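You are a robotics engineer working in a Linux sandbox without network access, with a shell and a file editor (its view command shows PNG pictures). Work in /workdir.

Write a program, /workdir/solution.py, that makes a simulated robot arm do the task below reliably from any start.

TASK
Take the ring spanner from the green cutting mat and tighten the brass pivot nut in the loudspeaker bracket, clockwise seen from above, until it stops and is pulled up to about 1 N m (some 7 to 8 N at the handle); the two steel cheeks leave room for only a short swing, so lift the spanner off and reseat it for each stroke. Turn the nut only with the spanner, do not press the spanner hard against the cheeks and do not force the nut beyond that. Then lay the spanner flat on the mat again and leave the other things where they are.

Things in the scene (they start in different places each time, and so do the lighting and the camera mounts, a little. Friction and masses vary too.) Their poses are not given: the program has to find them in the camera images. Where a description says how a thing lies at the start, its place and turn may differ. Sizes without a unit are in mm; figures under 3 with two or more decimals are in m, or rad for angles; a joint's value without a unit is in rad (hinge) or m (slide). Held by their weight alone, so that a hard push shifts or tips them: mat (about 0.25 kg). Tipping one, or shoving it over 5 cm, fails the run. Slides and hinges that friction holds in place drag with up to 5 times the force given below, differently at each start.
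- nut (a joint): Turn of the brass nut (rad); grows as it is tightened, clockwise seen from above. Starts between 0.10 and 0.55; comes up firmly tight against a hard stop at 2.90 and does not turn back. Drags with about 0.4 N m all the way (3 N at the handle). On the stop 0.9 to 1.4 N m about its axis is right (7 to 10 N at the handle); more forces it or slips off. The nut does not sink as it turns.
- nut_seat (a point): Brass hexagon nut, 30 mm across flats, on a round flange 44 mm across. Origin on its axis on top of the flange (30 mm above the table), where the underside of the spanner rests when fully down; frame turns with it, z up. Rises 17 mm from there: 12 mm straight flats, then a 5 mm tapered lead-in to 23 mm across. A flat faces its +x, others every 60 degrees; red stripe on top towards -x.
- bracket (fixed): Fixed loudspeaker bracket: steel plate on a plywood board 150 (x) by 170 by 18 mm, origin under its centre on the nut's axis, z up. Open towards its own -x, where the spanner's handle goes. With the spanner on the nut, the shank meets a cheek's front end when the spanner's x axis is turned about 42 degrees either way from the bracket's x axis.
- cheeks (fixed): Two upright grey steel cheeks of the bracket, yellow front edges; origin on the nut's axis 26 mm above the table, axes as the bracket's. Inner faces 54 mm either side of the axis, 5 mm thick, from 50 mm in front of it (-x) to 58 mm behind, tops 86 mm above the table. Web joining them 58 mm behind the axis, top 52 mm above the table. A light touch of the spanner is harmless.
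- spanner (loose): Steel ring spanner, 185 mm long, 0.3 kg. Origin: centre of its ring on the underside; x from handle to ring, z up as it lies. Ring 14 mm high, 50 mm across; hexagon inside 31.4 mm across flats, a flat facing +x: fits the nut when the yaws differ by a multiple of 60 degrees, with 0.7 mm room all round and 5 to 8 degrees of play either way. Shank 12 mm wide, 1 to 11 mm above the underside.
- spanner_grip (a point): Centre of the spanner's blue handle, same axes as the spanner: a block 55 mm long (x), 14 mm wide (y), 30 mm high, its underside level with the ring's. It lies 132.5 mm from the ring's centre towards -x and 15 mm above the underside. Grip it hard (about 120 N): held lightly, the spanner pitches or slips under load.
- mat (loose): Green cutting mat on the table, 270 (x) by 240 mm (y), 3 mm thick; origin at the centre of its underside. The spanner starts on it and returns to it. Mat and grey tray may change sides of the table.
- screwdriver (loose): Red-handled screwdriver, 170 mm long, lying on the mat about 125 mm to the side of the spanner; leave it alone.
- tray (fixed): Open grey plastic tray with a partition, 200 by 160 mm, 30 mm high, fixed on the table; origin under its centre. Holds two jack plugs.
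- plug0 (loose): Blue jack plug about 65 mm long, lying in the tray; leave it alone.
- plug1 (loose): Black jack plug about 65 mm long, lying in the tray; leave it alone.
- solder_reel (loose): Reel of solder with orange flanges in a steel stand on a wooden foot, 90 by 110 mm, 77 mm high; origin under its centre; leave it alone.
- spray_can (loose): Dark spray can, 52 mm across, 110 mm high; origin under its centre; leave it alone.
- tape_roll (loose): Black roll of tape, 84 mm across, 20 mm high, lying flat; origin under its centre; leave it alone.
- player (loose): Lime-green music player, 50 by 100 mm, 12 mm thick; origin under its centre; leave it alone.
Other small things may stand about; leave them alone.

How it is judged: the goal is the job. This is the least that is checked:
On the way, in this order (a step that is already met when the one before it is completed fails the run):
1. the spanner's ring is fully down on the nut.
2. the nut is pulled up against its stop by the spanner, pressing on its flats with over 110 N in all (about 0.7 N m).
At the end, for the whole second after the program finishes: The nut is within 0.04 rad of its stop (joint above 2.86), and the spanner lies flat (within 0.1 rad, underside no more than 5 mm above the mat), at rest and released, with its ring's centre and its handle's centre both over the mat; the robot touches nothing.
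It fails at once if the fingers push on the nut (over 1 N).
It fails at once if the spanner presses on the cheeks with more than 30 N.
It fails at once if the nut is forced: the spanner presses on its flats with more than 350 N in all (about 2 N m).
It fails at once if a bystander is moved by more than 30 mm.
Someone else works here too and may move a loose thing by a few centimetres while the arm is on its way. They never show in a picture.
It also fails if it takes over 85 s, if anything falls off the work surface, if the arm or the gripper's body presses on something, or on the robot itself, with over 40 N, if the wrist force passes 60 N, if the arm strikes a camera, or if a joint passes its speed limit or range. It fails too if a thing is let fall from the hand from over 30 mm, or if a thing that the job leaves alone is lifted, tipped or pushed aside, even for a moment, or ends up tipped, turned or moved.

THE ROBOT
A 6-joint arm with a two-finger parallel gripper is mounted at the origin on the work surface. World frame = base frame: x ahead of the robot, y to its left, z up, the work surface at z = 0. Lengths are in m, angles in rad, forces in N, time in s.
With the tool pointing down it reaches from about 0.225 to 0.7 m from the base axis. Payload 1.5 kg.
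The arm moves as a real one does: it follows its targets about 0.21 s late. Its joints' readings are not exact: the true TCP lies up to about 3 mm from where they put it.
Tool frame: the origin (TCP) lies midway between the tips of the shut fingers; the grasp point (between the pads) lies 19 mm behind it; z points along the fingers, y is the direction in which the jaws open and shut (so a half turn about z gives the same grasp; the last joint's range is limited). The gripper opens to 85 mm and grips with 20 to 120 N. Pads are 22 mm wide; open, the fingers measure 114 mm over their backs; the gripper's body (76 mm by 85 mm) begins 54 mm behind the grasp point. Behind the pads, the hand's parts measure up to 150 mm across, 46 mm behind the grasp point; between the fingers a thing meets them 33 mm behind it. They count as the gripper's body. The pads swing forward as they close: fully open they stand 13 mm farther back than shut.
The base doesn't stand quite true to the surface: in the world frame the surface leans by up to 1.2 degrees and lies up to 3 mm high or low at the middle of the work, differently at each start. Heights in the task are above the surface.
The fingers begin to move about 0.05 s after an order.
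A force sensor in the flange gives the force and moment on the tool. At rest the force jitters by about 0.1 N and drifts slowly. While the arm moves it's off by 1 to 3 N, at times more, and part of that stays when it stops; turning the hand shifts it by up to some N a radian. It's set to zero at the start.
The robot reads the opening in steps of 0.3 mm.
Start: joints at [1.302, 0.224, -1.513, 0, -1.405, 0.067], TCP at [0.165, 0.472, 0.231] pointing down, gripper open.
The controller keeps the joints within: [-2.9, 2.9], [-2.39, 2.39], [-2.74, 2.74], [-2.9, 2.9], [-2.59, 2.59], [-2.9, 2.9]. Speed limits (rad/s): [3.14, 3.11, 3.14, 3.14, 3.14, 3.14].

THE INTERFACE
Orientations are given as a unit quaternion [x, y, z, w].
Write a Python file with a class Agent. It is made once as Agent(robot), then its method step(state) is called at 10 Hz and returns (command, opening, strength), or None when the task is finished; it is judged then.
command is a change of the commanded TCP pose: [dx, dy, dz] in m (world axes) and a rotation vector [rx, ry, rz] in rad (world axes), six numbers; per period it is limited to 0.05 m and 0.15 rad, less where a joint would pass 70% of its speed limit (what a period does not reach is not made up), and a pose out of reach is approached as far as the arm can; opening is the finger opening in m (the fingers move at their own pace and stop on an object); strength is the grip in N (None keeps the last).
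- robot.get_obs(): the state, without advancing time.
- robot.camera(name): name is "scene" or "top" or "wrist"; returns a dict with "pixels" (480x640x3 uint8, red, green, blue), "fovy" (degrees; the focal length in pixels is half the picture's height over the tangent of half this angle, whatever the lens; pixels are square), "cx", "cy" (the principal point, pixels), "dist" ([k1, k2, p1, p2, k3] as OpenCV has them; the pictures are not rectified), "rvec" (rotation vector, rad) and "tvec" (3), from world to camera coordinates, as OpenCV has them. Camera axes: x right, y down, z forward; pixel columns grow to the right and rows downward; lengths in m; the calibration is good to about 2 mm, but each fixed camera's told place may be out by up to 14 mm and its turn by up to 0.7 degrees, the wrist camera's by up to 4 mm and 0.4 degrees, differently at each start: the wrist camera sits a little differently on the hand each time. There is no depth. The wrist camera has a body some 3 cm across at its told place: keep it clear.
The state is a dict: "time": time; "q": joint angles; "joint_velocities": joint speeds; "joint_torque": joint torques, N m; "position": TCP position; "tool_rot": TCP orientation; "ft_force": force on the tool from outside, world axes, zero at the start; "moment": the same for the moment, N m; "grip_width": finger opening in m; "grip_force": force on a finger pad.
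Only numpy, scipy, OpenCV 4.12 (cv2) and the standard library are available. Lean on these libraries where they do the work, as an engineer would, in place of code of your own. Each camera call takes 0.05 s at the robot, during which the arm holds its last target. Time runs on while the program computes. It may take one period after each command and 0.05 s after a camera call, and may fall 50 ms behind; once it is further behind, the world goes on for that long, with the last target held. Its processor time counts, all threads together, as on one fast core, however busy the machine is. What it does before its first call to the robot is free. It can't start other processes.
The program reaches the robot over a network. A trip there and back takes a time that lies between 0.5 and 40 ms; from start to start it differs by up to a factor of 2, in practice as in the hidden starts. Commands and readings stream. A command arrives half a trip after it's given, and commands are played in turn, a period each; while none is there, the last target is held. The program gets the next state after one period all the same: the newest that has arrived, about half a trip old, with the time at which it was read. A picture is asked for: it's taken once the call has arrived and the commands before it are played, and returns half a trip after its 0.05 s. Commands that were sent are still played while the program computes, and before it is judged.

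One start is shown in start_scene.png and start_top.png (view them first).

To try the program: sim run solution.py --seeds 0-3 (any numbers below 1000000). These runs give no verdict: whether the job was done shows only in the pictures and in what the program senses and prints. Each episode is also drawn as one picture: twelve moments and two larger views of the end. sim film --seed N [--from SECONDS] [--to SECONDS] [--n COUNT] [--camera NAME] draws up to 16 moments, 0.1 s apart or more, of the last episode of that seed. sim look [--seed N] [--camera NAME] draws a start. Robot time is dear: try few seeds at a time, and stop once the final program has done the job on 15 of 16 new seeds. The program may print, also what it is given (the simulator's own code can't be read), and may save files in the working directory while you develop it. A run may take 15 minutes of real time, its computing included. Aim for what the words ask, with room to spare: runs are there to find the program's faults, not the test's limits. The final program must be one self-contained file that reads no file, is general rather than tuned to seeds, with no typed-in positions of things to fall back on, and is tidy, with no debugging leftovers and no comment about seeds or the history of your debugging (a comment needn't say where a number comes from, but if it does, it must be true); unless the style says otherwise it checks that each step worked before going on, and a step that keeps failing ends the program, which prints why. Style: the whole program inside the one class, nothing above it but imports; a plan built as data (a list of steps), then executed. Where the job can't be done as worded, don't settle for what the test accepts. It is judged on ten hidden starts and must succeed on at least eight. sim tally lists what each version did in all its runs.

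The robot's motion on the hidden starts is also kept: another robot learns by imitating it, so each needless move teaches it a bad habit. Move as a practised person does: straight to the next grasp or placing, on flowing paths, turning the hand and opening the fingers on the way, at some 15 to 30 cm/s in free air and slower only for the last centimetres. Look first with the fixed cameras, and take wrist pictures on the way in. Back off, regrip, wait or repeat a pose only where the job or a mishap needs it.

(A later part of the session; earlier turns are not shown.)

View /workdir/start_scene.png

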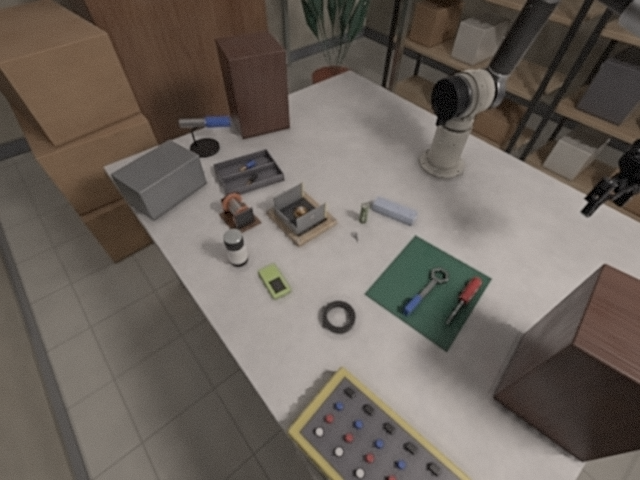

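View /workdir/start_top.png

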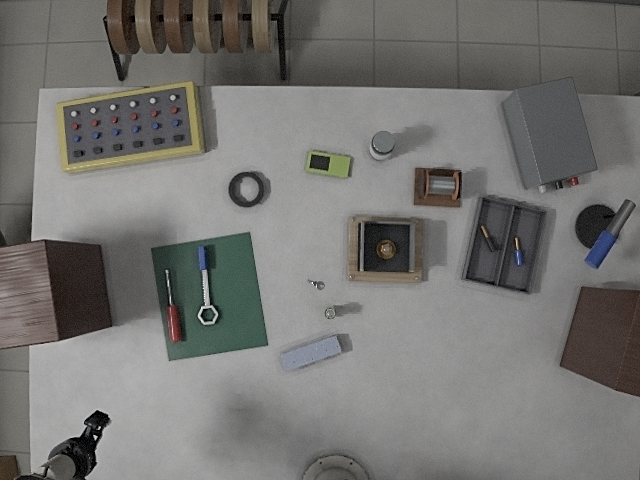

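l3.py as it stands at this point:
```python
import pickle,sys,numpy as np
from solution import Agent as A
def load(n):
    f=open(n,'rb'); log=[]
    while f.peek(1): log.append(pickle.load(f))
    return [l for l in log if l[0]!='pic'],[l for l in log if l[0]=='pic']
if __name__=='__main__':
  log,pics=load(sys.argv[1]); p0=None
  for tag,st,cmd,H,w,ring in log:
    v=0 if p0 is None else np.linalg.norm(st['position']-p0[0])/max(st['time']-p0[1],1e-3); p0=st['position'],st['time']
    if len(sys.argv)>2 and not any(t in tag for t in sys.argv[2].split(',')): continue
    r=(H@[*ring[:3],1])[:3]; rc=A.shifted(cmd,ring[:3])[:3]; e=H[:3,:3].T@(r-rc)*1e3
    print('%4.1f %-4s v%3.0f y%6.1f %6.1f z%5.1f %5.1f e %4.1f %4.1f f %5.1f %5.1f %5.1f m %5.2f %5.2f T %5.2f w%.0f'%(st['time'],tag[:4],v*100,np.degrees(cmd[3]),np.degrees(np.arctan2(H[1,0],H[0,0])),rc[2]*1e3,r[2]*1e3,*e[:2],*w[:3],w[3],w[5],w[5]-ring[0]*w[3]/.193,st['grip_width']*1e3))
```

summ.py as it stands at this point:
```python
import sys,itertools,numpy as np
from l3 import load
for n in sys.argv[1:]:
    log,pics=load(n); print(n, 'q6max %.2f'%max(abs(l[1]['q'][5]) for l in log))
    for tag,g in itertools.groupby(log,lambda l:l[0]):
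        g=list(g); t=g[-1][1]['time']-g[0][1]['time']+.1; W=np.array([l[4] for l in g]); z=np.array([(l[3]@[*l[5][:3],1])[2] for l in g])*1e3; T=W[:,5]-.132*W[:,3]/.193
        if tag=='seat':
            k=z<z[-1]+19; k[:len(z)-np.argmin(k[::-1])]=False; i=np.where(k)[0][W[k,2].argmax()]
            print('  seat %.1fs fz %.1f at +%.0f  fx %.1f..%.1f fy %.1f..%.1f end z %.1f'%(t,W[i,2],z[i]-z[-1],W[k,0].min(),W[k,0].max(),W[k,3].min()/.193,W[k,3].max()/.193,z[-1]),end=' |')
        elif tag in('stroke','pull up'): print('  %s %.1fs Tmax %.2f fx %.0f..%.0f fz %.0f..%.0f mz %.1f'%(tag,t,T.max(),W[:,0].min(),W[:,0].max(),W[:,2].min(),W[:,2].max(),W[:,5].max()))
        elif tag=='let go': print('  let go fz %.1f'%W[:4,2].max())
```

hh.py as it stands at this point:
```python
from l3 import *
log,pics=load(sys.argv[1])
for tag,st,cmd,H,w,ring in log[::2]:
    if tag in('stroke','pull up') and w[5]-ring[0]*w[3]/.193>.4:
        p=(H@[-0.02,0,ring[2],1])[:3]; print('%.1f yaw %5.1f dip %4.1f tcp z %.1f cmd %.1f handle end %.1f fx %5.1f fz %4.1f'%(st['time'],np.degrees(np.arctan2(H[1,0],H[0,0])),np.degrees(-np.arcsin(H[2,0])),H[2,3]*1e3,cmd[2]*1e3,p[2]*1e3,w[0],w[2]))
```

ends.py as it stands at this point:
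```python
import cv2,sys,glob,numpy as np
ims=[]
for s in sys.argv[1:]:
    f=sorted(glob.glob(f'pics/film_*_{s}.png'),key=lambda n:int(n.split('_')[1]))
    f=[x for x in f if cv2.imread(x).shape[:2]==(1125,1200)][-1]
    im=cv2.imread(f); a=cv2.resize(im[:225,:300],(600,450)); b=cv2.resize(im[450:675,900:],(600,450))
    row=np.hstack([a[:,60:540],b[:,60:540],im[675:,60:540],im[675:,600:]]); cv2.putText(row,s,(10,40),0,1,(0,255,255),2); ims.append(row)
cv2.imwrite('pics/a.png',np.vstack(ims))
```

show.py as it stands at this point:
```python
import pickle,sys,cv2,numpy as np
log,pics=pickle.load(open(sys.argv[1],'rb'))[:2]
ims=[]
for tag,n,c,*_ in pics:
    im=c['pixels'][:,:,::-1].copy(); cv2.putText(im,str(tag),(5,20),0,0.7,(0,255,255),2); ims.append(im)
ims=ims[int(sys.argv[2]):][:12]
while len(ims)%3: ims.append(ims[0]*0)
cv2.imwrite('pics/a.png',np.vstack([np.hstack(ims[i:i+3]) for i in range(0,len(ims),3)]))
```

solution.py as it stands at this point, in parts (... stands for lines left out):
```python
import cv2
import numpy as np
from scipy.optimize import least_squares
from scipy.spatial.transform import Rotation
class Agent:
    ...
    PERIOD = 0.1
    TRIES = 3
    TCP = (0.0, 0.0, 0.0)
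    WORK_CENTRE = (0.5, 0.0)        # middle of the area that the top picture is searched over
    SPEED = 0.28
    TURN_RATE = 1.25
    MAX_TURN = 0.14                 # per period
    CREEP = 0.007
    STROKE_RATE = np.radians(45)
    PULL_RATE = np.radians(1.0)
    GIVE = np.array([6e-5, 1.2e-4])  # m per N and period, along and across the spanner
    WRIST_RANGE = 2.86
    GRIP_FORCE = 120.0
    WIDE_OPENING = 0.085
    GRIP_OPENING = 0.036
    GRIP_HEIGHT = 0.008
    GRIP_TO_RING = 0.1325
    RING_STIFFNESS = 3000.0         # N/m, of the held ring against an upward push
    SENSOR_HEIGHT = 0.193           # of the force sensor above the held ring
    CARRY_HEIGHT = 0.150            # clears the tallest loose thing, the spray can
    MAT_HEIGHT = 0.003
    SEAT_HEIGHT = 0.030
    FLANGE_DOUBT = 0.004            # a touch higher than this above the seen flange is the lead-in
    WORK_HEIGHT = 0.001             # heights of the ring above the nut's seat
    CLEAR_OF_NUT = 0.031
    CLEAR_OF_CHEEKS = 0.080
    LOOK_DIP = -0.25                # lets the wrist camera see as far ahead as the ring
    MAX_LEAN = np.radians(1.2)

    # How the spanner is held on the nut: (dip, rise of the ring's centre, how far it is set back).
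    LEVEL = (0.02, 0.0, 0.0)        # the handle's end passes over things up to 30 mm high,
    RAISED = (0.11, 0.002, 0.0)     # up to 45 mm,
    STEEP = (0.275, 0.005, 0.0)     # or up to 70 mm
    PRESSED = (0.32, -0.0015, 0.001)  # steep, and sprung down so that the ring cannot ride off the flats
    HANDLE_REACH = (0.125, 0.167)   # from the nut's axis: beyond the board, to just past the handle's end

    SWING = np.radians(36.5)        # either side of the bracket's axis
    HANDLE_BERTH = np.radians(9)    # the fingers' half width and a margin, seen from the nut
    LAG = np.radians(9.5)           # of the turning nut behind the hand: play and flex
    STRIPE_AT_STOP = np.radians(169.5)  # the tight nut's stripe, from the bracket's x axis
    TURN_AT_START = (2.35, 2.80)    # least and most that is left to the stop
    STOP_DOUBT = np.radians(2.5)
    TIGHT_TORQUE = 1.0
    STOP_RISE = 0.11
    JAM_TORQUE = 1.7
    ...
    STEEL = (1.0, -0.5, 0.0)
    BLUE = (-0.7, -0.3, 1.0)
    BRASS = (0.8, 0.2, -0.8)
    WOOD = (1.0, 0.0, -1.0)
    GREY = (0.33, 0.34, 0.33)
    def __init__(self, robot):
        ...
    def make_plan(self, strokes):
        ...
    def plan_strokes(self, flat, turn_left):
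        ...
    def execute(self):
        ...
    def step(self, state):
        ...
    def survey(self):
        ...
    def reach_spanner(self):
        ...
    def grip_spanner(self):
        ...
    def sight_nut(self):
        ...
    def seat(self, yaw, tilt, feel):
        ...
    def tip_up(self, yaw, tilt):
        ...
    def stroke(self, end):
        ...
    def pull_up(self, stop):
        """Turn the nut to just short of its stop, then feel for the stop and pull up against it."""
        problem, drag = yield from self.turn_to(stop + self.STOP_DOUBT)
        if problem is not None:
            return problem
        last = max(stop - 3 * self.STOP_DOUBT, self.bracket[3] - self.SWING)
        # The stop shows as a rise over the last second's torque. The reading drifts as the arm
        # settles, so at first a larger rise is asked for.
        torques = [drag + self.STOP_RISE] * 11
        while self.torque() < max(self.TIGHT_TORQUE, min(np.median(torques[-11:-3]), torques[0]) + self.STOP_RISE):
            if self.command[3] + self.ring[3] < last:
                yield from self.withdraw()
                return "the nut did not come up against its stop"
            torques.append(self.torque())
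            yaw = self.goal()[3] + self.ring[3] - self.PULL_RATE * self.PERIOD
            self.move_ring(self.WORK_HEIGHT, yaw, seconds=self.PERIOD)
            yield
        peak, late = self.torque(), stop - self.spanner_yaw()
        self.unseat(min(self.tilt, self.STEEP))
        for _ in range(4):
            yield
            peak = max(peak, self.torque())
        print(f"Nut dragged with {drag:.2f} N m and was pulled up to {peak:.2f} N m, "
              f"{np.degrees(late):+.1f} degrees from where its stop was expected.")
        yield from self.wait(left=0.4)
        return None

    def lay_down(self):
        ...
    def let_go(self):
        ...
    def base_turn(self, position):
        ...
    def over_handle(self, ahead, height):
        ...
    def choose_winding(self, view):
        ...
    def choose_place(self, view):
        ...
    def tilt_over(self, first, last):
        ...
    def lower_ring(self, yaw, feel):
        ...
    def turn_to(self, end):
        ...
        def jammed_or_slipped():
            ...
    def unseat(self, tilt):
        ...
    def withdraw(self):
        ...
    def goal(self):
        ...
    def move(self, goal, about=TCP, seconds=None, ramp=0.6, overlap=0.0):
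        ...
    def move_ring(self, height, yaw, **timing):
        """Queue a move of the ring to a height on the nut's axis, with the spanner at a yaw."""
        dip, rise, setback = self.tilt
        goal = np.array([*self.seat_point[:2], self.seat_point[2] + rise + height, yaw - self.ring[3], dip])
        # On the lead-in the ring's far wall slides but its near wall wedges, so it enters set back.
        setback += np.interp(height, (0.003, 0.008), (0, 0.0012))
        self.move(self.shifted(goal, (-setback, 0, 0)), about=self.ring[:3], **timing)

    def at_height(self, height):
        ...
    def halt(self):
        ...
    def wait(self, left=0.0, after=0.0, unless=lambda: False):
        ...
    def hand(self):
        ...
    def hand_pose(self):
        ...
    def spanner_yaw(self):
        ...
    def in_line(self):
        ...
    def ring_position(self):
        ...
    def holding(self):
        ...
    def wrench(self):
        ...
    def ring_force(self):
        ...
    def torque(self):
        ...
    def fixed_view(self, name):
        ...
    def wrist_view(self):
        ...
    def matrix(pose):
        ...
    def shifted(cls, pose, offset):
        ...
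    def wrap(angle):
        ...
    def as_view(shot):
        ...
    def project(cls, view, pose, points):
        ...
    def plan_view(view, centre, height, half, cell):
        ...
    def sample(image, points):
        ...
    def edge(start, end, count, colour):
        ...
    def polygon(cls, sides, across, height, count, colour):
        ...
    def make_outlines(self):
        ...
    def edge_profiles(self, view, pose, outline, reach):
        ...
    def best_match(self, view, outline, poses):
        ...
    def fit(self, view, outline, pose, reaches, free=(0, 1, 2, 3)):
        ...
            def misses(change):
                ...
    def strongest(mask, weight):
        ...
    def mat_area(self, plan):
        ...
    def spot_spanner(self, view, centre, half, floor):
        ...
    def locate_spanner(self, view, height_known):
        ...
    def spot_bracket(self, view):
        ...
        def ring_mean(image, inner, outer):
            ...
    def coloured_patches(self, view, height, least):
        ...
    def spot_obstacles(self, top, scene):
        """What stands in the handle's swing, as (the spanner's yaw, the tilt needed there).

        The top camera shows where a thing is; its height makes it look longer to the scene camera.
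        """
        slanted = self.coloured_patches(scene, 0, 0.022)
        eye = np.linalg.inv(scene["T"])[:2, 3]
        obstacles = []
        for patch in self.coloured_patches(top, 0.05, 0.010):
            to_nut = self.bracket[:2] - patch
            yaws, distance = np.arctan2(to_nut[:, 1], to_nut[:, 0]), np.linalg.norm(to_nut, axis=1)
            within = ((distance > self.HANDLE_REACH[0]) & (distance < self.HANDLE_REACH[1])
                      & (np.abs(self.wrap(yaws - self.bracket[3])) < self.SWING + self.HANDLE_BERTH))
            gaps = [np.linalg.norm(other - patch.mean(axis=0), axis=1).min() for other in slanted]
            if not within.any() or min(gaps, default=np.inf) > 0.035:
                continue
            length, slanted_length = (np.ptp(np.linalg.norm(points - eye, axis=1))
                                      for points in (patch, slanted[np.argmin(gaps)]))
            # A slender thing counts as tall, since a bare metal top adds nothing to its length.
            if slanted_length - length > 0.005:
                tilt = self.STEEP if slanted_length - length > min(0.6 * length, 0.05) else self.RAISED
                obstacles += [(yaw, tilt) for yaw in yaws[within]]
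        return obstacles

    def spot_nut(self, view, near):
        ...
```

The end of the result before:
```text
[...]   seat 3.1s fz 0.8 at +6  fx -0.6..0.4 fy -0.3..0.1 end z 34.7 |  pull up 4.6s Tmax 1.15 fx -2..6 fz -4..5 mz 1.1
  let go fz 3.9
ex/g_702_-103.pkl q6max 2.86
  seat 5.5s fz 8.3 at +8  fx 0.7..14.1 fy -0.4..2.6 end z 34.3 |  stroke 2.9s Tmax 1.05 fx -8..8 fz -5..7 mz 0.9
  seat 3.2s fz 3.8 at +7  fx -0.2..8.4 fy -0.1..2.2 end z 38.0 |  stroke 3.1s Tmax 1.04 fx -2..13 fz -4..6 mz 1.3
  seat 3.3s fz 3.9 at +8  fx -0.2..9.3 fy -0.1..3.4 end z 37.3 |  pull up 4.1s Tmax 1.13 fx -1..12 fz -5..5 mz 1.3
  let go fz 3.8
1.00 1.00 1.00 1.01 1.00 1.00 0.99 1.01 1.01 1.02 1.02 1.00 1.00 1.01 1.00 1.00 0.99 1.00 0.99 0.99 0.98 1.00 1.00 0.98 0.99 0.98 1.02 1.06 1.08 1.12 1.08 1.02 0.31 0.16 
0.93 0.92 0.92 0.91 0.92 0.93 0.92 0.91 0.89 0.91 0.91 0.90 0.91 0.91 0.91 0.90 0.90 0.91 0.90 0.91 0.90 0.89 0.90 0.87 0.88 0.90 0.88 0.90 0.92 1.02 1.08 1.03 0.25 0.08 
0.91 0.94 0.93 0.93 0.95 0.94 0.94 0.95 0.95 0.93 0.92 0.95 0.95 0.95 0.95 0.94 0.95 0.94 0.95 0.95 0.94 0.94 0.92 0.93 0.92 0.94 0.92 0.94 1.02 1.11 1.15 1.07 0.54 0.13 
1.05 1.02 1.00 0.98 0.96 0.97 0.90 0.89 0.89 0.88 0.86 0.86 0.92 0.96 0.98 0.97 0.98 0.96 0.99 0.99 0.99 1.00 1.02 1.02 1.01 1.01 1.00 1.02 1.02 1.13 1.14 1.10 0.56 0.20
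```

```bash
cd /workdir && python3 l3.py ex/g_553_94.pkl | awk '(($1>14.3&&$1<17.3)||($1>22&&$1<25.6)||($1>36.5&&$1<41.5))&&NR%2==0'
```

```text
14.4 stro v  0 y  33.8   33.7 z 38.5  36.1 e  0.6 -0.1 f  -9.2  -2.0   4.8 m -0.46 -0.28 T  0.04 w11
14.6 stro v  0 y  33.8   33.7 z 34.7  36.0 e  0.1 -0.1 f  -8.7  -1.6   4.7 m -0.40 -0.26 T  0.02 w11
14.8 stro v  2 y  33.6   33.8 z 32.7  36.8 e -0.1 -0.4 f  -5.2  -1.4   2.1 m -0.32 -0.18 T  0.04 w11
15.0 stro v  0 y  30.5   33.7 z 32.7  34.5 e -0.4 -0.6 f -12.0  -1.2   7.3 m -0.17 -0.13 T -0.01 w11
15.2 stro v  1 y  23.6   32.3 z 32.7  34.2 e -0.6 -2.0 f -10.1   0.9   9.0 m  0.14  0.31 T  0.22 w11
15.4 stro v  6 y  15.0   27.5 z 32.7  33.5 e -0.7 -2.5 f -13.7  -3.5  10.9 m -0.53  0.47 T  0.83 w11
15.6 stro v  9 y   6.3   20.0 z 32.7  32.7 e -0.8 -3.1 f -16.4  -4.2  13.9 m -0.83  0.62 T  1.20 w11
15.8 stro v 10 y  -2.4   11.5 z 32.7  32.3 e -0.7 -3.0 f -18.4  -4.8  16.8 m -0.98  0.54 T  1.22 w11
16.0 stro v 10 y -11.0    2.8 z 32.7  32.5 e -0.5 -2.8 f -16.8  -5.6  15.9 m -1.13  0.44 T  1.22 w11
16.2 stro v 10 y -19.2   -5.8 z 32.7  34.2 e -0.1 -2.8 f  -5.3  -5.1  10.8 m -1.21  0.42 T  1.26 w11
16.4 stro v  9 y -24.3  -14.2 z 32.7  34.7 e  0.2 -2.6 f  -3.3  -5.1  10.4 m -1.28  0.37 T  1.27 w11
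16.6 stro v  7 y -25.5  -20.9 z 32.7  34.7 e  0.4 -2.3 f  -2.6  -5.6  10.9 m -1.36  0.32 T  1.26 w11
16.8 stro v  3 y -25.5  -24.3 z 32.7  34.7 e  0.4 -2.2 f  -2.6  -5.7  10.2 m -1.33  0.29 T  1.22 w11
17.0 stro v  1 y -24.7  -25.1 z 32.7  34.7 e  0.5 -2.2 f  -1.8  -5.8  10.9 m -1.34  0.32 T  1.26 w11
17.2 stro v  0 y -18.8  -25.1 z 33.7  34.7 e  0.8 -1.9 f  -1.6  -6.3  11.0 m -1.42  0.23 T  1.21 w11
22.2 tip  v  1 y  44.0   43.9 z 30.6  30.5 e -0.3 -0.2 f  -7.0  -0.4   4.0 m -0.07  0.02 T  0.06 w11
22.4 tip  v  0 y  44.0   43.9 z 33.4  29.9 e  0.0  0.0 f  -8.1   0.1   5.5 m -0.09  0.01 T  0.07 w11
22.6 tip  v  2 y  44.0   43.6 z 35.4  30.1 e -0.2  0.6 f  -0.8  -1.8   2.7 m -0.38 -0.24 T  0.03 w11
22.8 tip  v  6 y  44.0   43.8 z 37.3  33.5 e  0.2  0.7 f  -0.6  -2.5  -1.0 m -0.55 -0.31 T  0.08 w11
23.0 stro v  7 y  44.0   43.9 z 37.5  35.2 e  0.6  0.6 f  -2.4  -3.0  -1.2 m -0.63 -0.30 T  0.14 w11
23.2 stro v  4 y  44.0   43.9 z 33.7  36.3 e  0.3  0.4 f  -1.8  -3.2  -0.5 m -0.63 -0.25 T  0.19 w11
23.4 stro v  2 y  43.8   43.9 z 31.7  36.0 e -0.1  0.3 f  -2.1  -2.2   1.4 m -0.47 -0.20 T  0.13 w11
23.6 stro v  0 y  40.6   43.9 z 31.7  33.8 e -0.5 -0.1 f  -8.3  -1.3   7.8 m -0.31 -0.06 T  0.15 w11
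23.8 stro v  1 y  33.5   42.5 z 31.7  33.4 e -0.7 -1.5 f  -6.6  -0.8   8.6 m -0.07  0.41 T  0.46 w11
24.0 stro v  6 y  24.7   37.6 z 31.7  32.5 e -0.9 -2.2 f  -9.5  -4.2  12.8 m -0.66  0.67 T  1.13 w11
24.2 stro v  9 y  15.9   29.9 z 31.7  30.7 e -1.5 -2.5 f -14.0  -3.0  10.4 m -0.74  0.67 T  1.18 w11
24.4 stro v 10 y   7.0   21.2 z 31.7  29.4 e -1.7 -2.5 f -13.1  -4.9  13.7 m -0.85  0.60 T  1.20 w11
24.6 stro v 10 y  -1.9   12.3 z 31.7  29.2 e -1.6 -2.5 f -12.1  -4.9  13.8 m -0.86  0.61 T  1.21 w11
24.8 stro v 10 y -10.7    3.4 z 31.7  29.4 e -1.5 -2.5 f -12.3  -5.0  13.3 m -0.92  0.54 T  1.19 w11
25.0 stro v 10 y -19.0   -5.4 z 31.7  31.0 e -1.3 -2.7 f  -2.9  -3.6  10.4 m -0.87  0.61 T  1.22 w11
25.2 stro v  9 y -24.3  -14.0 z 31.7  32.7 e -1.0 -2.6 f   2.0  -4.7   5.4 m -0.87  0.61 T  1.22 w11
25.4 stro v  7 y -25.5  -20.9 z 31.7  33.6 e -0.9 -1.6 f  -0.7  -1.0  11.6 m -0.34  0.25 T  0.48 w11
36.7 seat v  1 y  44.2   44.2 z 32.9  36.7 e -0.2 -0.4 f  -0.2  -0.3   0.9 m -0.08 -0.06 T  0.00 w11
36.9 tip  v  1 y  44.2   44.1 z 33.0  34.5 e -0.0  0.0 f  -0.0  -1.3  -0.1 m -0.11 -0.08 T -0.00 w11
37.1 tip  v  0 y  44.2   44.0 z 34.3  33.4 e -0.1 -0.1 f   0.5  -1.2   0.2 m -0.11 -0.06 T  0.02 w11
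37.3 tip  v  4 y  44.2   44.0 z 36.4  33.0 e -0.3  0.0 f   3.8  -1.4  -0.9 m -0.32 -0.21 T  0.01 w11
37.5 tip  v  7 y  44.2   44.1 z 37.8  34.5 e  0.1  0.2 f   2.1  -2.3  -1.6 m -0.37 -0.26 T -0.00 w11
37.7 pull v  6 y  44.2   44.2 z 35.9  35.9 e  0.3  0.2 f   1.8  -2.4  -1.3 m -0.36 -0.25 T -0.00 w11
37.9 pull v  2 y  44.2   44.2 z 32.1  36.4 e -0.3  0.1 f   2.7  -2.4  -1.3 m -0.36 -0.28 T -0.02 w11
38.1 pull v  1 y  43.0   44.2 z 31.7  34.5 e -0.2 -0.1 f   1.6  -1.2   0.3 m -0.34 -0.28 T -0.04 w11
38.3 pull v  1 y  37.9   43.7 z 31.7  32.7 e  0.0 -0.4 f   1.7  -2.4   1.8 m -0.36 -0.19 T  0.06 w11
38.5 pull v  4 y  29.8   40.7 z 31.7  32.3 e -0.1 -1.2 f   2.8  -2.6   3.7 m -0.44  0.05 T  0.36 w11
38.7 pull v  7 y  21.1   34.4 z 31.7  31.1 e -0.3 -2.3 f  -1.8  -6.0   8.6 m -0.94  0.51 T  1.16 w11
38.9 pull v  9 y  12.5   26.2 z 31.7  30.0 e -0.4 -2.4 f  -4.0  -3.6  11.1 m -0.77  0.58 T  1.12 w11
39.1 pull v  9 y   3.9   17.7 z 31.7  30.1 e -0.3 -2.4 f  -3.5  -3.0  12.4 m -0.70  0.67 T  1.16 w11
39.3 pull v  9 y  -3.0    9.0 z 31.7  30.0 e -0.3 -2.5 f  -5.0  -4.3  11.9 m -0.66  0.69 T  1.16 w11
39.5 pull v  8 y  -6.1    1.3 z 31.7  30.4 e -0.2 -2.3 f  -0.7  -3.6  10.6 m -0.62  0.72 T  1.15 w11
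39.7 pull v  5 y  -6.3   -3.8 z 31.7  31.5 e -0.2 -2.4 f   7.5  -2.7   8.0 m -0.56  0.77 T  1.16 w11
39.9 pull v  1 y  -6.3   -5.6 z 31.7  31.8 e -0.1 -2.3 f   7.5  -2.3   7.5 m -0.49  0.82 T  1.16 w11
40.1 pull v  0 y  -6.5   -5.9 z 31.7  31.8 e -0.1 -2.4 f   7.3  -2.5   7.4 m -0.47  0.83 T  1.15 w11
40.3 pull v  0 y  -6.7   -6.1 z 31.7  31.8 e -0.1 -2.4 f   7.9  -2.4   7.0 m -0.47  0.83 T  1.16 w11
40.5 pull v  0 y  -6.9   -6.3 z 31.7  31.9 e -0.1 -2.4 f   8.0  -2.0   7.1 m -0.46  0.86 T  1.18 w11
40.7 pull v  0 y  -7.1   -6.5 z 31.7  31.9 e -0.1 -2.4 f   7.7  -2.4   7.5 m -0.48  0.83 T  1.16 w11
40.9 pull v  0 y  -7.3   -6.7 z 31.7  31.9 e -0.1 -2.4 f   7.7  -2.5   7.6 m -0.48  0.84 T  1.17 w11
41.1 pull v  0 y  -7.5   -6.9 z 31.7  32.0 e -0.1 -2.3 f   6.6   1.0   8.5 m  0.22  0.68 T  0.53 w11
41.3 pull v  0 y  -7.7   -7.1 z 31.7  32.2 e -0.2 -1.6 f   4.9  -0.1  10.6 m -0.09  0.56 T  0.62 w11
```

```bash
cd /workdir && python3 - <<'E'
s=open('solution.py').read()
def r(a,b,n=1):
    global s
    assert s.count(a)==n,(a,s.count(a))
    s=s.replace(a,b)
i=s.index("    # How the spanner is held"); j=s.index("    HANDLE_REACH")
s=s[:i]+'''    # How the spanner is held on the nut: (dip, rise of the ring's centre).
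    LEVEL = (0.02, 0.0)             # the handle's end passes over things up to 30 mm high,
    RAISED = (0.11, 0.002)          # up to 45 mm,
    STEEP = (0.275, 0.005)          # or up to 70 mm
    PRESSED = (0.32, -0.0015)       # steep, and sprung down against riding off the flats
'''+s[j:]
r("dip, rise, setback = self.tilt","dip, rise = self.tilt")
r("setback += np.interp","setback = np.interp")
r("            if self.command[3] + self.ring[3] < last:\n","            if self.command[3] + self.ring[3] < last or self.torque() < drag - 0.4:\n")
open('solution.py','w').write(s)
E
rm -f ex/g_*; cat solution.py dev_tail.py > dev.py; sim run dev.py --seeds 115,411 | grep -v -e 'spanner \[' -e drawn -e printed; sim tally | tail -2; python3 summ.py ex/g_*; for f in ex/g_*; do python3 hh.py $f | awk '{print $13}' | sort -n | head -1; python3 l3.py $f pull | awk '{printf "%s ",$(NF-1)}' | tail -c 170; echo; done
```

```text
seed 115: ran (44.47 s)
  peaks (forces smoothed over 0.04 s; joint_speed as a share of its limit): {'wrist_N': 26.09, 'joint_speed': 0.43}
    ex/g_573_12.pkl
    11.4 strokes [ 14.2 -36.5  33.  -36.5  33.  -20. ] bracket yaw 13.0 top 12.8 seat [576.6   8.9  31. ] ring [130.7   1.2  -8.9   0.4   0. ]
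    Nut dragged with 1.15 N m and was pulled up to 1.26 N m, -0.7 degrees from where its stop was expected.
    Done: the nut is tight and the spanner is back on the mat.
seed 411: ran (46.53 s)
  peaks (forces smoothed over 0.04 s; joint_speed as a share of its limit): {'wrist_N': 26.87, 'joint_speed': 0.5}
    ex/g_553_94.pkl
    7.7 strokes [ 22.8 -36.5  33.  -36.5  33.  -20. ] bracket yaw 10.1 top 9.5 seat [560.6  78.   31.9] ring [134.6  -1.3  -9.3  -0.9   0. ]
    Nut dragged with 1.19 N m and was pulled up to 1.30 N m, +2.9 degrees from where its stop was expected.
    Done: the nut is tight and the spanner is back on the mat.
2 run
version 34, dev.py: 2 runs, on seeds 115,411; peak wrist force 27 N, highest fall 0 mm, largest shift of a thing to be left alone 0 mm
The program as it stands hasn't run.
ex/g_553_94.pkl q6max 2.51
  seat 6.6s fz 7.8 at +8  fx -6.1..8.6 fy -3.3..0.5 end z 37.0 |  stroke 3.4s Tmax 1.27 fx -22..4 fz 1..18 mz 0.7
  seat 4.5s fz 2.1 at +0  fx -4.3..0.3 fy -0.3..0.0 end z 31.2 |  stroke 3.5s Tmax 1.20 fx -17..3 fz -1..15 mz 0.8
  seat 3.8s fz 0.4 at +12  fx -1.7..0.0 fy -0.0..0.1 end z 35.2 |  pull up 8.8s Tmax 1.29 fx -17..-0 fz -1..14 mz 0.8
  let go fz 3.7
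ex/g_573_12.pkl q6max 2.86
  seat 4.2s fz 2.8 at +0  fx -0.3..1.3 fy -0.1..0.9 end z 27.8 |  stroke 3.1s Tmax 1.20 fx -17..3 fz -2..15 mz 1.2
  seat 3.7s fz 1.2 at +4  fx -0.1..1.4 fy -0.1..2.3 end z 32.5 |  stroke 3.5s Tmax 1.27 fx -25..1 fz -1..14 mz 1.4
  seat 3.8s fz 1.9 at +5  fx -0.5..1.8 fy 0.0..3.4 end z 31.6 |  pull up 5.3s Tmax 1.26 fx -23..1 fz -0..14 mz 1.5
  let go fz 5.9
78.9
1.19 1.18 1.21 1.19 1.20 1.20 1.20 1.22 1.21 1.21 1.20 1.21 1.21 1.21 1.22 1.21 1.20 1.19 1.19 1.20 1.06 1.14 1.20 1.17 1.23 1.11 1.13 1.18 1.25 1.30 1.07 1.00 0.42 0.23 
75.1
1.20 1.18 1.15 1.14 1.15 1.15 1.16 1.15 1.15 1.15 1.15 1.15 1.15 1.15 1.14 1.16 1.14 1.14 1.15 1.16 1.15 1.14 1.15 1.16 1.13 1.14 1.15 1.16 1.21 1.26 1.25 1.21 0.56 0.24
```

```bash
cd /workdir && awk 'length>118{print FNR": "length}' solution.py; sed -n '/def survey/,/def seat(/p;/def pull_up/,/def lay_down/p;/def tilt_over/,/# ---.* motion/p' solution.py; python3 - <<'E'
import re;s=open('solution.py').read()
print([n for n in re.findall(r'^    ([A-Z_]+) =',s,re.M)+re.findall(r'def (\w+)',s) if len(re.findall(r'\b'+n+r'\b',s))<2])
E
```

```text
    def survey(self):
        """Find things with the fixed cameras, and calibrate the wrist camera on the open fingers."""
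        yield
        top = self.fixed_view("top")
        wrist = self.as_view(self.robot.camera("wrist"))
        told = wrist["T"] = wrist["T"] @ self.hand()
        pads, share = self.fit(wrist, self.pads_outline, np.zeros(5), (20, 6, 2))
        if share < 0.6:
            return "the finger pads do not show in the wrist camera"
        self.mount = told @ self.matrix(pads)
        self.mount_fix = self.mount @ np.linalg.inv(told)

        self.bracket = self.bracket_from_top = self.spot_bracket(top)
        self.spanner = self.spot_spanner(top, self.WORK_CENTRE, 0.5, self.MAT_HEIGHT)
        if self.bracket is None or self.spanner is None:
            return "the bracket or the spanner does not show in the top camera"
        self.obstacles = self.spot_obstacles(top, self.fixed_view("scene"))
        x, y = self.state["position"][:2]
        self.arm_offset = np.hypot(x, y) * np.sin(self.state["q"][0] - np.arctan2(y, x))
        self.spanner[3] = self.choose_winding(top)
        self.look_side = np.sign(self.spanner[1] - self.bracket[1])
        return None

    def reach_spanner(self):
        """Come down on the handle, following it with the wrist camera in case it is moved."""
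        stations = [(0.04, 0.17), (0.015, 0.105), (0.0, 0.05)]
        seen, height_known = None, False
        for look in range(len(stations) + self.TRIES):
            ahead, height = stations[min(look, len(stations) - 1)]
            goal = self.over_handle(ahead, height)
            # Half-closed fingers could hide a handle that is not yet centred.
            askew = abs(goal[3] - self.spanner[3])
            self.opening = self.WIDE_OPENING if seen is None else self.GRIP_OPENING + 0.03 * askew
            self.move(goal, ramp=0.4, overlap=0.3)
            yield from self.wait(left=0.3)
            view = self.wrist_view()
            yield
            seen, whole = self.locate_spanner(view, height_known)
            if seen is None and look == 0:
                continue            # the first picture is taken at speed and may be blurred
            if seen is None:
                self.move(self.over_handle(0, stations[0][1]))
                yield from self.wait()
                return "the spanner does not show in the wrist camera"
            height_known |= whole
            seen[3] = self.spanner[3] + self.wrap(seen[3] - self.spanner[3])
            self.spanner = seen
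            off = self.over_handle(ahead, height) - goal
            if look >= len(stations) - 1 and np.linalg.norm(off[:2]) < 0.005 and abs(off[3]) < 0.1:
                break
        else:
            return "the spanner does not lie still"
        self.move(self.over_handle(0, self.GRIP_HEIGHT), seconds=0.8, overlap=0.2)
        self.tare = self.wrench()
        if (yield from self.wait(after=0.2, unless=lambda: self.ring_force()[2] > 12)):
            self.halt()
            self.move(self.over_handle(0, stations[1][1]))
            yield from self.wait(left=0.2)
            return "the fingers came down on something"
        return None

    def grip_spanner(self):
        """Close on the handle, lift, and measure where the ring is in the hand."""
        askew = abs(self.spanner[3] - self.command[3]) > 0.03
        for _ in range(20):
            # Where the wrist's range leaves the hand askew, the fingers ease the spanner into line.
            slowly = askew and self.opening > 0.012
            self.opening = self.opening - 0.003 if slowly else 0.0
            yield
            if self.state["grip_force"] > 0.7 * self.GRIP_FORCE:
                break
        self.opening = 0.0
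        if not self.holding():
            self.opening = self.GRIP_OPENING
            yield from self.wait(after=0.3)
            self.move(self.over_handle(0, 0.11))
            yield from self.wait(left=0.2)
            return "the fingers did not close on the handle"
        depth = self.spanner[2] - self.state["position"][2]
        self.move(self.goal() + [0, 0, self.CARRY_HEIGHT, 0, 0], ramp=0.4)
        yield from self.wait(left=0.6)
        view = dict(self.wrist_view(), T=self.mount)
        yield
        self.ring = np.array([self.GRIP_TO_RING, 0, depth, 0, 0])
        # The shank's sides tell its line and the handle's foot its place along that line.
        for outline, reaches, free in ((self.shank_outline, (16, 5, 2), (1, 3)), (self.foot_outline, (10, 2), (0,))):
            measured, share = self.fit(view, outline, self.ring, reaches, free)
            if share > 0.4:
                self.ring = measured
        return None

    def sight_nut(self):
        """Carry the spanner towards the bracket, measure the nut on the way in, plan the strokes."""
        # The nut must show to one side of the held shank; the camera sits right of the shank.
        aside = 0.085 if self.look_side > 0 else -0.06
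        station = self.shifted([*self.bracket[:2], 0.16, self.bracket[3] + self.SWING / 3, 0], (-0.10, aside, 0))
        station[4] = self.LOOK_DIP
        self.move(station, overlap=0.5)
        for left in (0.1, 0.0, 0.0):
            yield from self.wait(left=left)
            view = self.wrist_view()
            yield
            nut = self.spot_nut(view, [*self.bracket[:2], self.SEAT_HEIGHT])
            if nut is not None:
                break
            yield from self.wait(after=0.1)
        else:
            self.look_side = -self.look_side
            return "the nut is not in plain sight"
        if not self.holding():
            return "the spanner is no longer in the hand"
        board = np.array([*nut[:2], nut[2] - self.SEAT_HEIGHT, self.bracket[3], 0])
        fitted, share = self.fit(view, self.board_outline, board, (8, 2), (0, 1, 3))
        self.bracket = board
        if share > 0.3 and abs(fitted[3] - board[3]) < 0.05:
            self.bracket[3] = fitted[3]
        turn_left = self.wrap(nut[3] - self.bracket[3] - self.STRIPE_AT_STOP - np.pi / 2) + np.pi / 2
        least, most = self.TURN_AT_START if self.seat_point is None else (0, self.TURN_AT_START[1])
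        if not least - 0.1 < turn_left < most + 0.1:
            return f"the stripe shows {turn_left:.2f} rad of turn left, which cannot be"
        self.seat_point = np.array([*nut[:2], nut[2] if self.flange_height is None else self.flange_height])
        self.plan = self.make_plan(self.plan_strokes(nut[3], turn_left))
        return None

    def seat(self, yaw, tilt, feel):
    def pull_up(self, stop):
        """Turn the nut to just short of its stop, then feel for the stop and pull up against it."""
        problem, drag = yield from self.turn_to(stop + self.STOP_DOUBT)
        if problem is not None:
            return problem
        last = max(stop - 3 * self.STOP_DOUBT, self.bracket[3] - self.SWING)
        # The stop shows as a rise over the last second's torque. The reading drifts as the arm
        # settles, so at first a larger rise is asked for.
        torques = [drag + self.STOP_RISE] * 11
        while self.torque() < max(self.TIGHT_TORQUE, min(np.median(torques[-11:-3]), torques[0]) + self.STOP_RISE):
            if self.command[3] + self.ring[3] < last or self.torque() < drag - 0.4:
                yield from self.withdraw()
                return "the nut did not come up against its stop"
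            torques.append(self.torque())
            yaw = self.goal()[3] + self.ring[3] - self.PULL_RATE * self.PERIOD
            self.move_ring(self.WORK_HEIGHT, yaw, seconds=self.PERIOD)
            yield
        peak, late = self.torque(), stop - self.spanner_yaw()
        self.unseat(min(self.tilt, self.STEEP))
        for _ in range(4):
            yield
            peak = max(peak, self.torque())
        print(f"Nut dragged with {drag:.2f} N m and was pulled up to {peak:.2f} N m, "
              f"{np.degrees(late):+.1f} degrees from where its stop was expected.")
        yield from self.wait(left=0.4)
        return None

    def lay_down(self):
    def tilt_over(self, first, last):
        """The least tilt with which the handle clears what stands between two yaws of the spanner."""
        middle, reach = (first + last) / 2, abs(last - first) / 2 + self.HANDLE_BERTH
        tilts = [tilt for yaw, tilt in self.obstacles if abs(self.wrap(yaw - middle)) < reach]
        return max(tilts, default=self.LEVEL)

    def lower_ring(self, yaw, feel):
        """Lower the ring over the nut, giving way sideways to the lead-in. Returns what went wrong.

        With `feel`, it goes on until it touches, which tells the flange's height for later.
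        """
        height, speed, unloaded = self.CLEAR_OF_NUT, 0.0, [self.wrench()]
        for _ in range(75):
            above = self.ring_position()[2] - self.seat_point[2] - self.tilt[1]
            if above > 0.021:
                unloaded.append(self.wrench())
            self.tare = np.mean(unloaded[-6:], axis=0)
            force = self.ring_force()
            above += max(force[2], 0) / self.RING_STIFFNESS
            pushed_aside = np.abs(force[:2]).max() > 2.5
            down = above < (self.WORK_HEIGHT if pushed_aside else self.FLANGE_DOUBT)
            if (down and force[2] > 3) if feel else above < self.WORK_HEIGHT + 0.002:
                # Giving way can carry the command past the nut; the seated ring shows where it is.
                self.seat_point[:2] = self.ring_position()[:2]
                if feel:
                    self.seat_point[2] += above
                    self.flange_height = self.seat_point[2] if self.tilt == self.LEVEL else None
                self.move_ring(self.WORK_HEIGHT, yaw, seconds=0.2 if feel else self.PERIOD)
                return None
            if above < -0.012 or force[2] > 20:
                break
            if not down:
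                give = np.sign(force[:2]) * np.clip(np.abs(force[:2]) - 2, 0, 8) * self.GIVE
                self.seat_point[:2] += self.hand()[:2, :2] @ give
            limit = np.interp(height, (0.002, 0.007, 0.019, 0.025), (self.CREEP, 0.018, 0.018, 0.04))
            speed = min(speed + 0.015, limit * np.clip((6 - force[2]) / 4, -1, 1))
            height = max(height - speed * self.PERIOD, -np.inf if feel else self.WORK_HEIGHT)
            self.move_ring(height, yaw, seconds=self.PERIOD)
            yield
        return f"the ring did not settle on the flange ({1000 * above:+.0f} mm, {force[2]:.0f} N)"

    def turn_to(self, end):
        """Swing the seated spanner to a yaw. Returns what went wrong, if anything, and the nut's drag."""
        torques = []

        def jammed_or_slipped():
            torques.append(self.torque())
            return torques[-1] > self.JAM_TORQUE or max(torques) > max(0.6, 4 * torques[-1])

        start = self.goal()[3] + self.ring[3]
        sweep = abs(start - end)
        if self.tilt == self.STEEP:
            self.tilt = self.PRESSED
            self.move_ring(self.WORK_HEIGHT, start, seconds=0.5, overlap=0.1)
        self.move_ring(self.WORK_HEIGHT, end, seconds=sweep / self.STROKE_RATE + 0.6, overlap=0.1)
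        if (yield from self.wait(after=0.3, unless=jammed_or_slipped)):
            yield from self.withdraw()
            return f"the ring {'jammed' if torques[-1] > self.JAM_TORQUE else 'slipped'} during its swing", None
        drag = np.median(torques[-6:])
        if drag < 0.2 and sweep > 2 * self.LAG:
            self.flange_height = None
            yield from self.withdraw()
            return "the ring turned without the nut", None
        return None, drag

    def unseat(self, tilt):
        """Turn back until the ring is slack, and lift it off the nut, taking up a tilt."""
        yaw = self.spanner_yaw() + 0.75 * self.LAG
        self.move_ring(self.WORK_HEIGHT, yaw, seconds=0.4)
        self.tilt = tilt
        self.move_ring(self.CLEAR_OF_NUT, yaw, seconds=0.7, overlap=0.2)

    def withdraw(self):
        """After a mishap: stop, take the load off the ring and lift it out of the bracket."""
        self.halt()
        if self.torque() > 0.3:
            self.unseat(min(self.tilt, self.STEEP))
        self.move(self.at_height(self.CARRY_HEIGHT), about=self.ring[:3], overlap=0.1)
        yield from self.wait(left=0.2)

    # ------------------------------------------------------------------ motion
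['__init__']
```

```bash
cd /workdir && for r in 500-503 504-507; do sim run solution.py --seeds $r | grep -v -e drawn -e printed; sim tally | tail -1; done
```

```text
seed 500: ran (35.96 s)
  peaks (forces smoothed over 0.04 s; joint_speed as a share of its limit): {'wrist_N': 17.55, 'joint_speed': 0.44}
    Nut dragged with 1.10 N m and was pulled up to 1.37 N m, -1.1 degrees from where its stop was expected.
    Done: the nut is tight and the spanner is back on the mat.
seed 501: ran (32.23 s)
  peaks (forces smoothed over 0.04 s; joint_speed as a share of its limit): {'wrist_N': 26.98, 'joint_speed': 0.43}
    Nut dragged with 0.49 N m and was pulled up to 1.07 N m, -1.5 degrees from where its stop was expected.
    Done: the nut is tight and the spanner is back on the mat.
seed 502: ran (39.78 s)
  peaks (forces smoothed over 0.04 s; joint_speed as a share of its limit): {'wrist_N': 18.74, 'joint_speed': 0.41}
    Nut dragged with 1.01 N m and was pulled up to 1.15 N m, +0.0 degrees from where its stop was expected.
    Done: the nut is tight and the spanner is back on the mat.
seed 503: ran (34.04 s)
  peaks (forces smoothed over 0.04 s; joint_speed as a share of its limit): {'wrist_N': 29.12, 'joint_speed': 0.45}
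    Nut dragged with 0.55 N m and was pulled up to 1.06 N m, -0.8 degrees from where its stop was expected.
    Done: the nut is tight and the spanner is back on the mat.
4 run
version 35, solution.py as it stands: 4 runs, on seeds 500-503; peak wrist force 29 N, highest fall 0 mm, largest shift of a thing to be left alone 0 mm
seed 504: ran (37.65 s)
  peaks (forces smoothed over 0.04 s; joint_speed as a share of its limit): {'wrist_N': 19.56, 'joint_speed': 0.48}
    Nut dragged with 0.86 N m and was pulled up to 1.10 N m, -0.1 degrees from where its stop was expected.
    Done: the nut is tight and the spanner is back on the mat.
seed 505: ran (38.16 s)
  peaks (forces smoothed over 0.04 s; joint_speed as a share of its limit): {'wrist_N': 21.27, 'joint_speed': 0.42}
    Nut dragged with 1.03 N m and was pulled up to 1.21 N m, +0.6 degrees from where its stop was expected.
    Done: the nut is tight and the spanner is back on the mat.
seed 506: ran (35.76 s)
  peaks (forces smoothed over 0.04 s; joint_speed as a share of its limit): {'wrist_N': 22.24, 'joint_speed': 0.43}
    Nut dragged with 1.02 N m and was pulled up to 1.20 N m, -0.4 degrees from where its stop was expected.
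    Done: the nut is tight and the spanner is back on the mat.
seed 507: ran (40.37 s)
  peaks (forces smoothed over 0.04 s; joint_speed as a share of its limit): {'wrist_N': 26.88, 'joint_speed': 0.35}
    Nut dragged with 1.14 N m and was pulled up to 1.31 N m, +1.1 degrees from where its stop was expected.
    Done: the nut is tight and the spanner is back on the mat.
4 run
version 35, solution.py as it stands: 8 runs, on seeds 500-507; peak wrist force 29 N, highest fall 0 mm, largest shift of a thing to be left alone 0 mm
```

```bash
cd /workdir && for r in 508-511 512-515; do sim run solution.py --seeds $r | grep -v -e drawn -e printed; sim tally | tail -1; done; python3 - <<'E'
import cv2,glob,numpy as np
ims=[]
for s in range(500,516):
    f=sorted(glob.glob(f'pics/film_*_{s}.png'),key=lambda n:int(n.split('_')[1]))[-1]
    im=cv2.imread(f)[675:]; o=cv2.resize(np.hstack([im[:,60:540],im[80:380,690:1110].repeat(3,0)[::2].repeat(3,1)[:,::2]]),None,fx=.45,fy=.45,interpolation=cv2.INTER_AREA); cv2.putText(o,str(s),(5,25),0,.7,(0,255,255),2); ims.append(o)
cv2.imwrite('pics/a.png',np.vstack([np.hstack(ims[i:i+4]) for i in range(0,16,4)]))
E
```

View /workdir/pics/a.png

```text
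seed 508: ran (36.47 s)
  peaks (forces smoothed over 0.04 s; joint_speed as a share of its limit): {'wrist_N': 18.47, 'joint_speed': 0.44}
    Nut dragged with 0.86 N m and was pulled up to 1.12 N m, -0.5 degrees from where its stop was expected.
    Done: the nut is tight and the spanner is back on the mat.
seed 509: ran (33.65 s)
  peaks (forces smoothed over 0.04 s; joint_speed as a share of its limit): {'wrist_N': 21.1, 'joint_speed': 0.46}
    Nut dragged with 0.86 N m and was pulled up to 1.00 N m, -0.7 degrees from where its stop was expected.
    Done: the nut is tight and the spanner is back on the mat.
seed 510: ran (34.58 s)
  peaks (forces smoothed over 0.04 s; joint_speed as a share of its limit): {'wrist_N': 24.54, 'joint_speed': 0.43}
    Nut dragged with 1.02 N m and was pulled up to 1.27 N m, -0.7 degrees from where its stop was expected.
    Done: the nut is tight and the spanner is back on the mat.
seed 511: ran (36.3 s)
  peaks (forces smoothed over 0.04 s; joint_speed as a share of its limit): {'wrist_N': 21.33, 'joint_speed': 0.56}
    Nut dragged with 0.98 N m and was pulled up to 1.20 N m, -0.6 degrees from where its stop was expected.
    Done: the nut is tight and the spanner is back on the mat.
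4 run
version 35, solution.py as it stands: 12 runs, on seeds 500-511; peak wrist force 29 N, highest fall 0 mm, largest shift of a thing to be left alone 0 mm
seed 512: ran (45.37 s)
  peaks (forces smoothed over 0.04 s; joint_speed as a share of its limit): {'wrist_N': 23.65, 'joint_speed': 0.39}
    Nut dragged with 1.11 N m and was pulled up to 1.29 N m, +0.4 degrees from where its stop was expected.
    Done: the nut is tight and the spanner is back on the mat.
seed 513: ran (32.84 s)
  peaks (forces smoothed over 0.04 s; joint_speed as a share of its limit): {'wrist_N': 18.68, 'joint_speed': 0.43}
    Nut dragged with 0.98 N m and was pulled up to 1.26 N m, -1.0 degrees from where its stop was expected.
    Done: the nut is tight and the spanner is back on the mat.
seed 514: ran (34.97 s)
  peaks (forces smoothed over 0.04 s; joint_speed as a share of its limit): {'wrist_N': 21.1, 'joint_speed': 0.49}
    Nut dragged with 1.00 N m and was pulled up to 1.37 N m, -0.6 degrees from where its stop was expected.
    Done: the nut is tight and the spanner is back on the mat.
seed 515: ran (36.07 s)
  peaks (forces smoothed over 0.04 s; joint_speed as a share of its limit): {'wrist_N': 29.18, 'joint_speed': 0.42}
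    Nut dragged with 0.93 N m and was pulled up to 1.17 N m, -0.2 degrees from where its stop was expected.
    Done: the nut is tight and the spanner is back on the mat.
4 run
version 35, solution.py as it stands: 16 runs, on seeds 500-515; peak wrist force 29 N, highest fall 0 mm, largest shift of a thing to be left alone 0 mm
```

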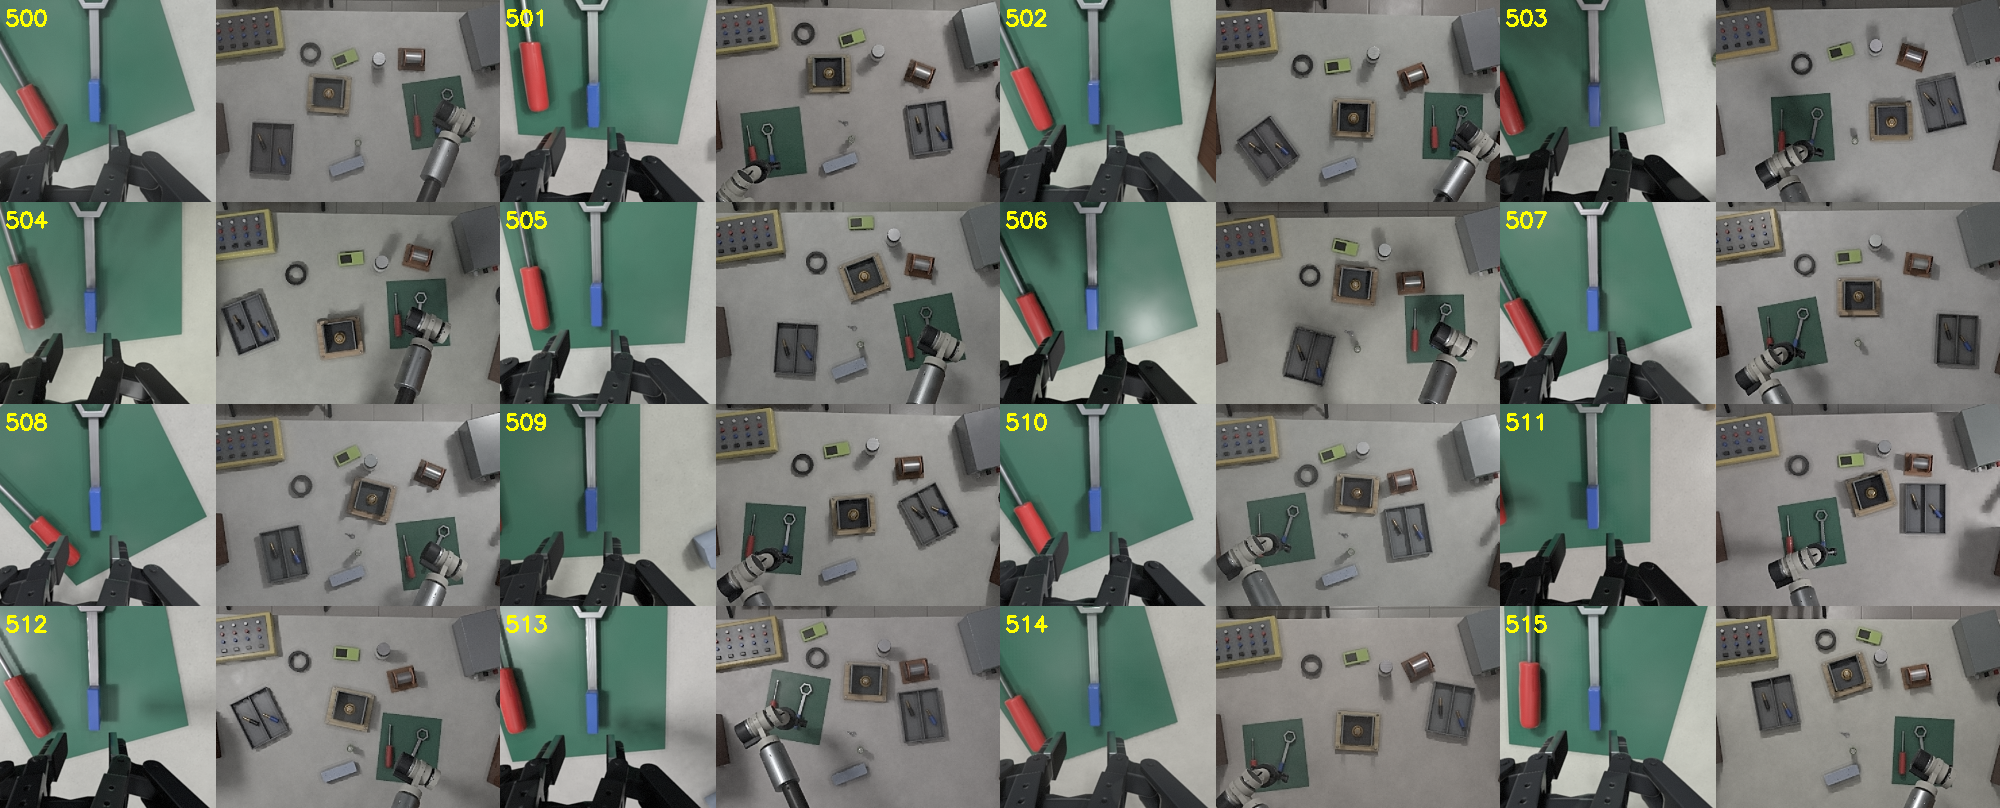

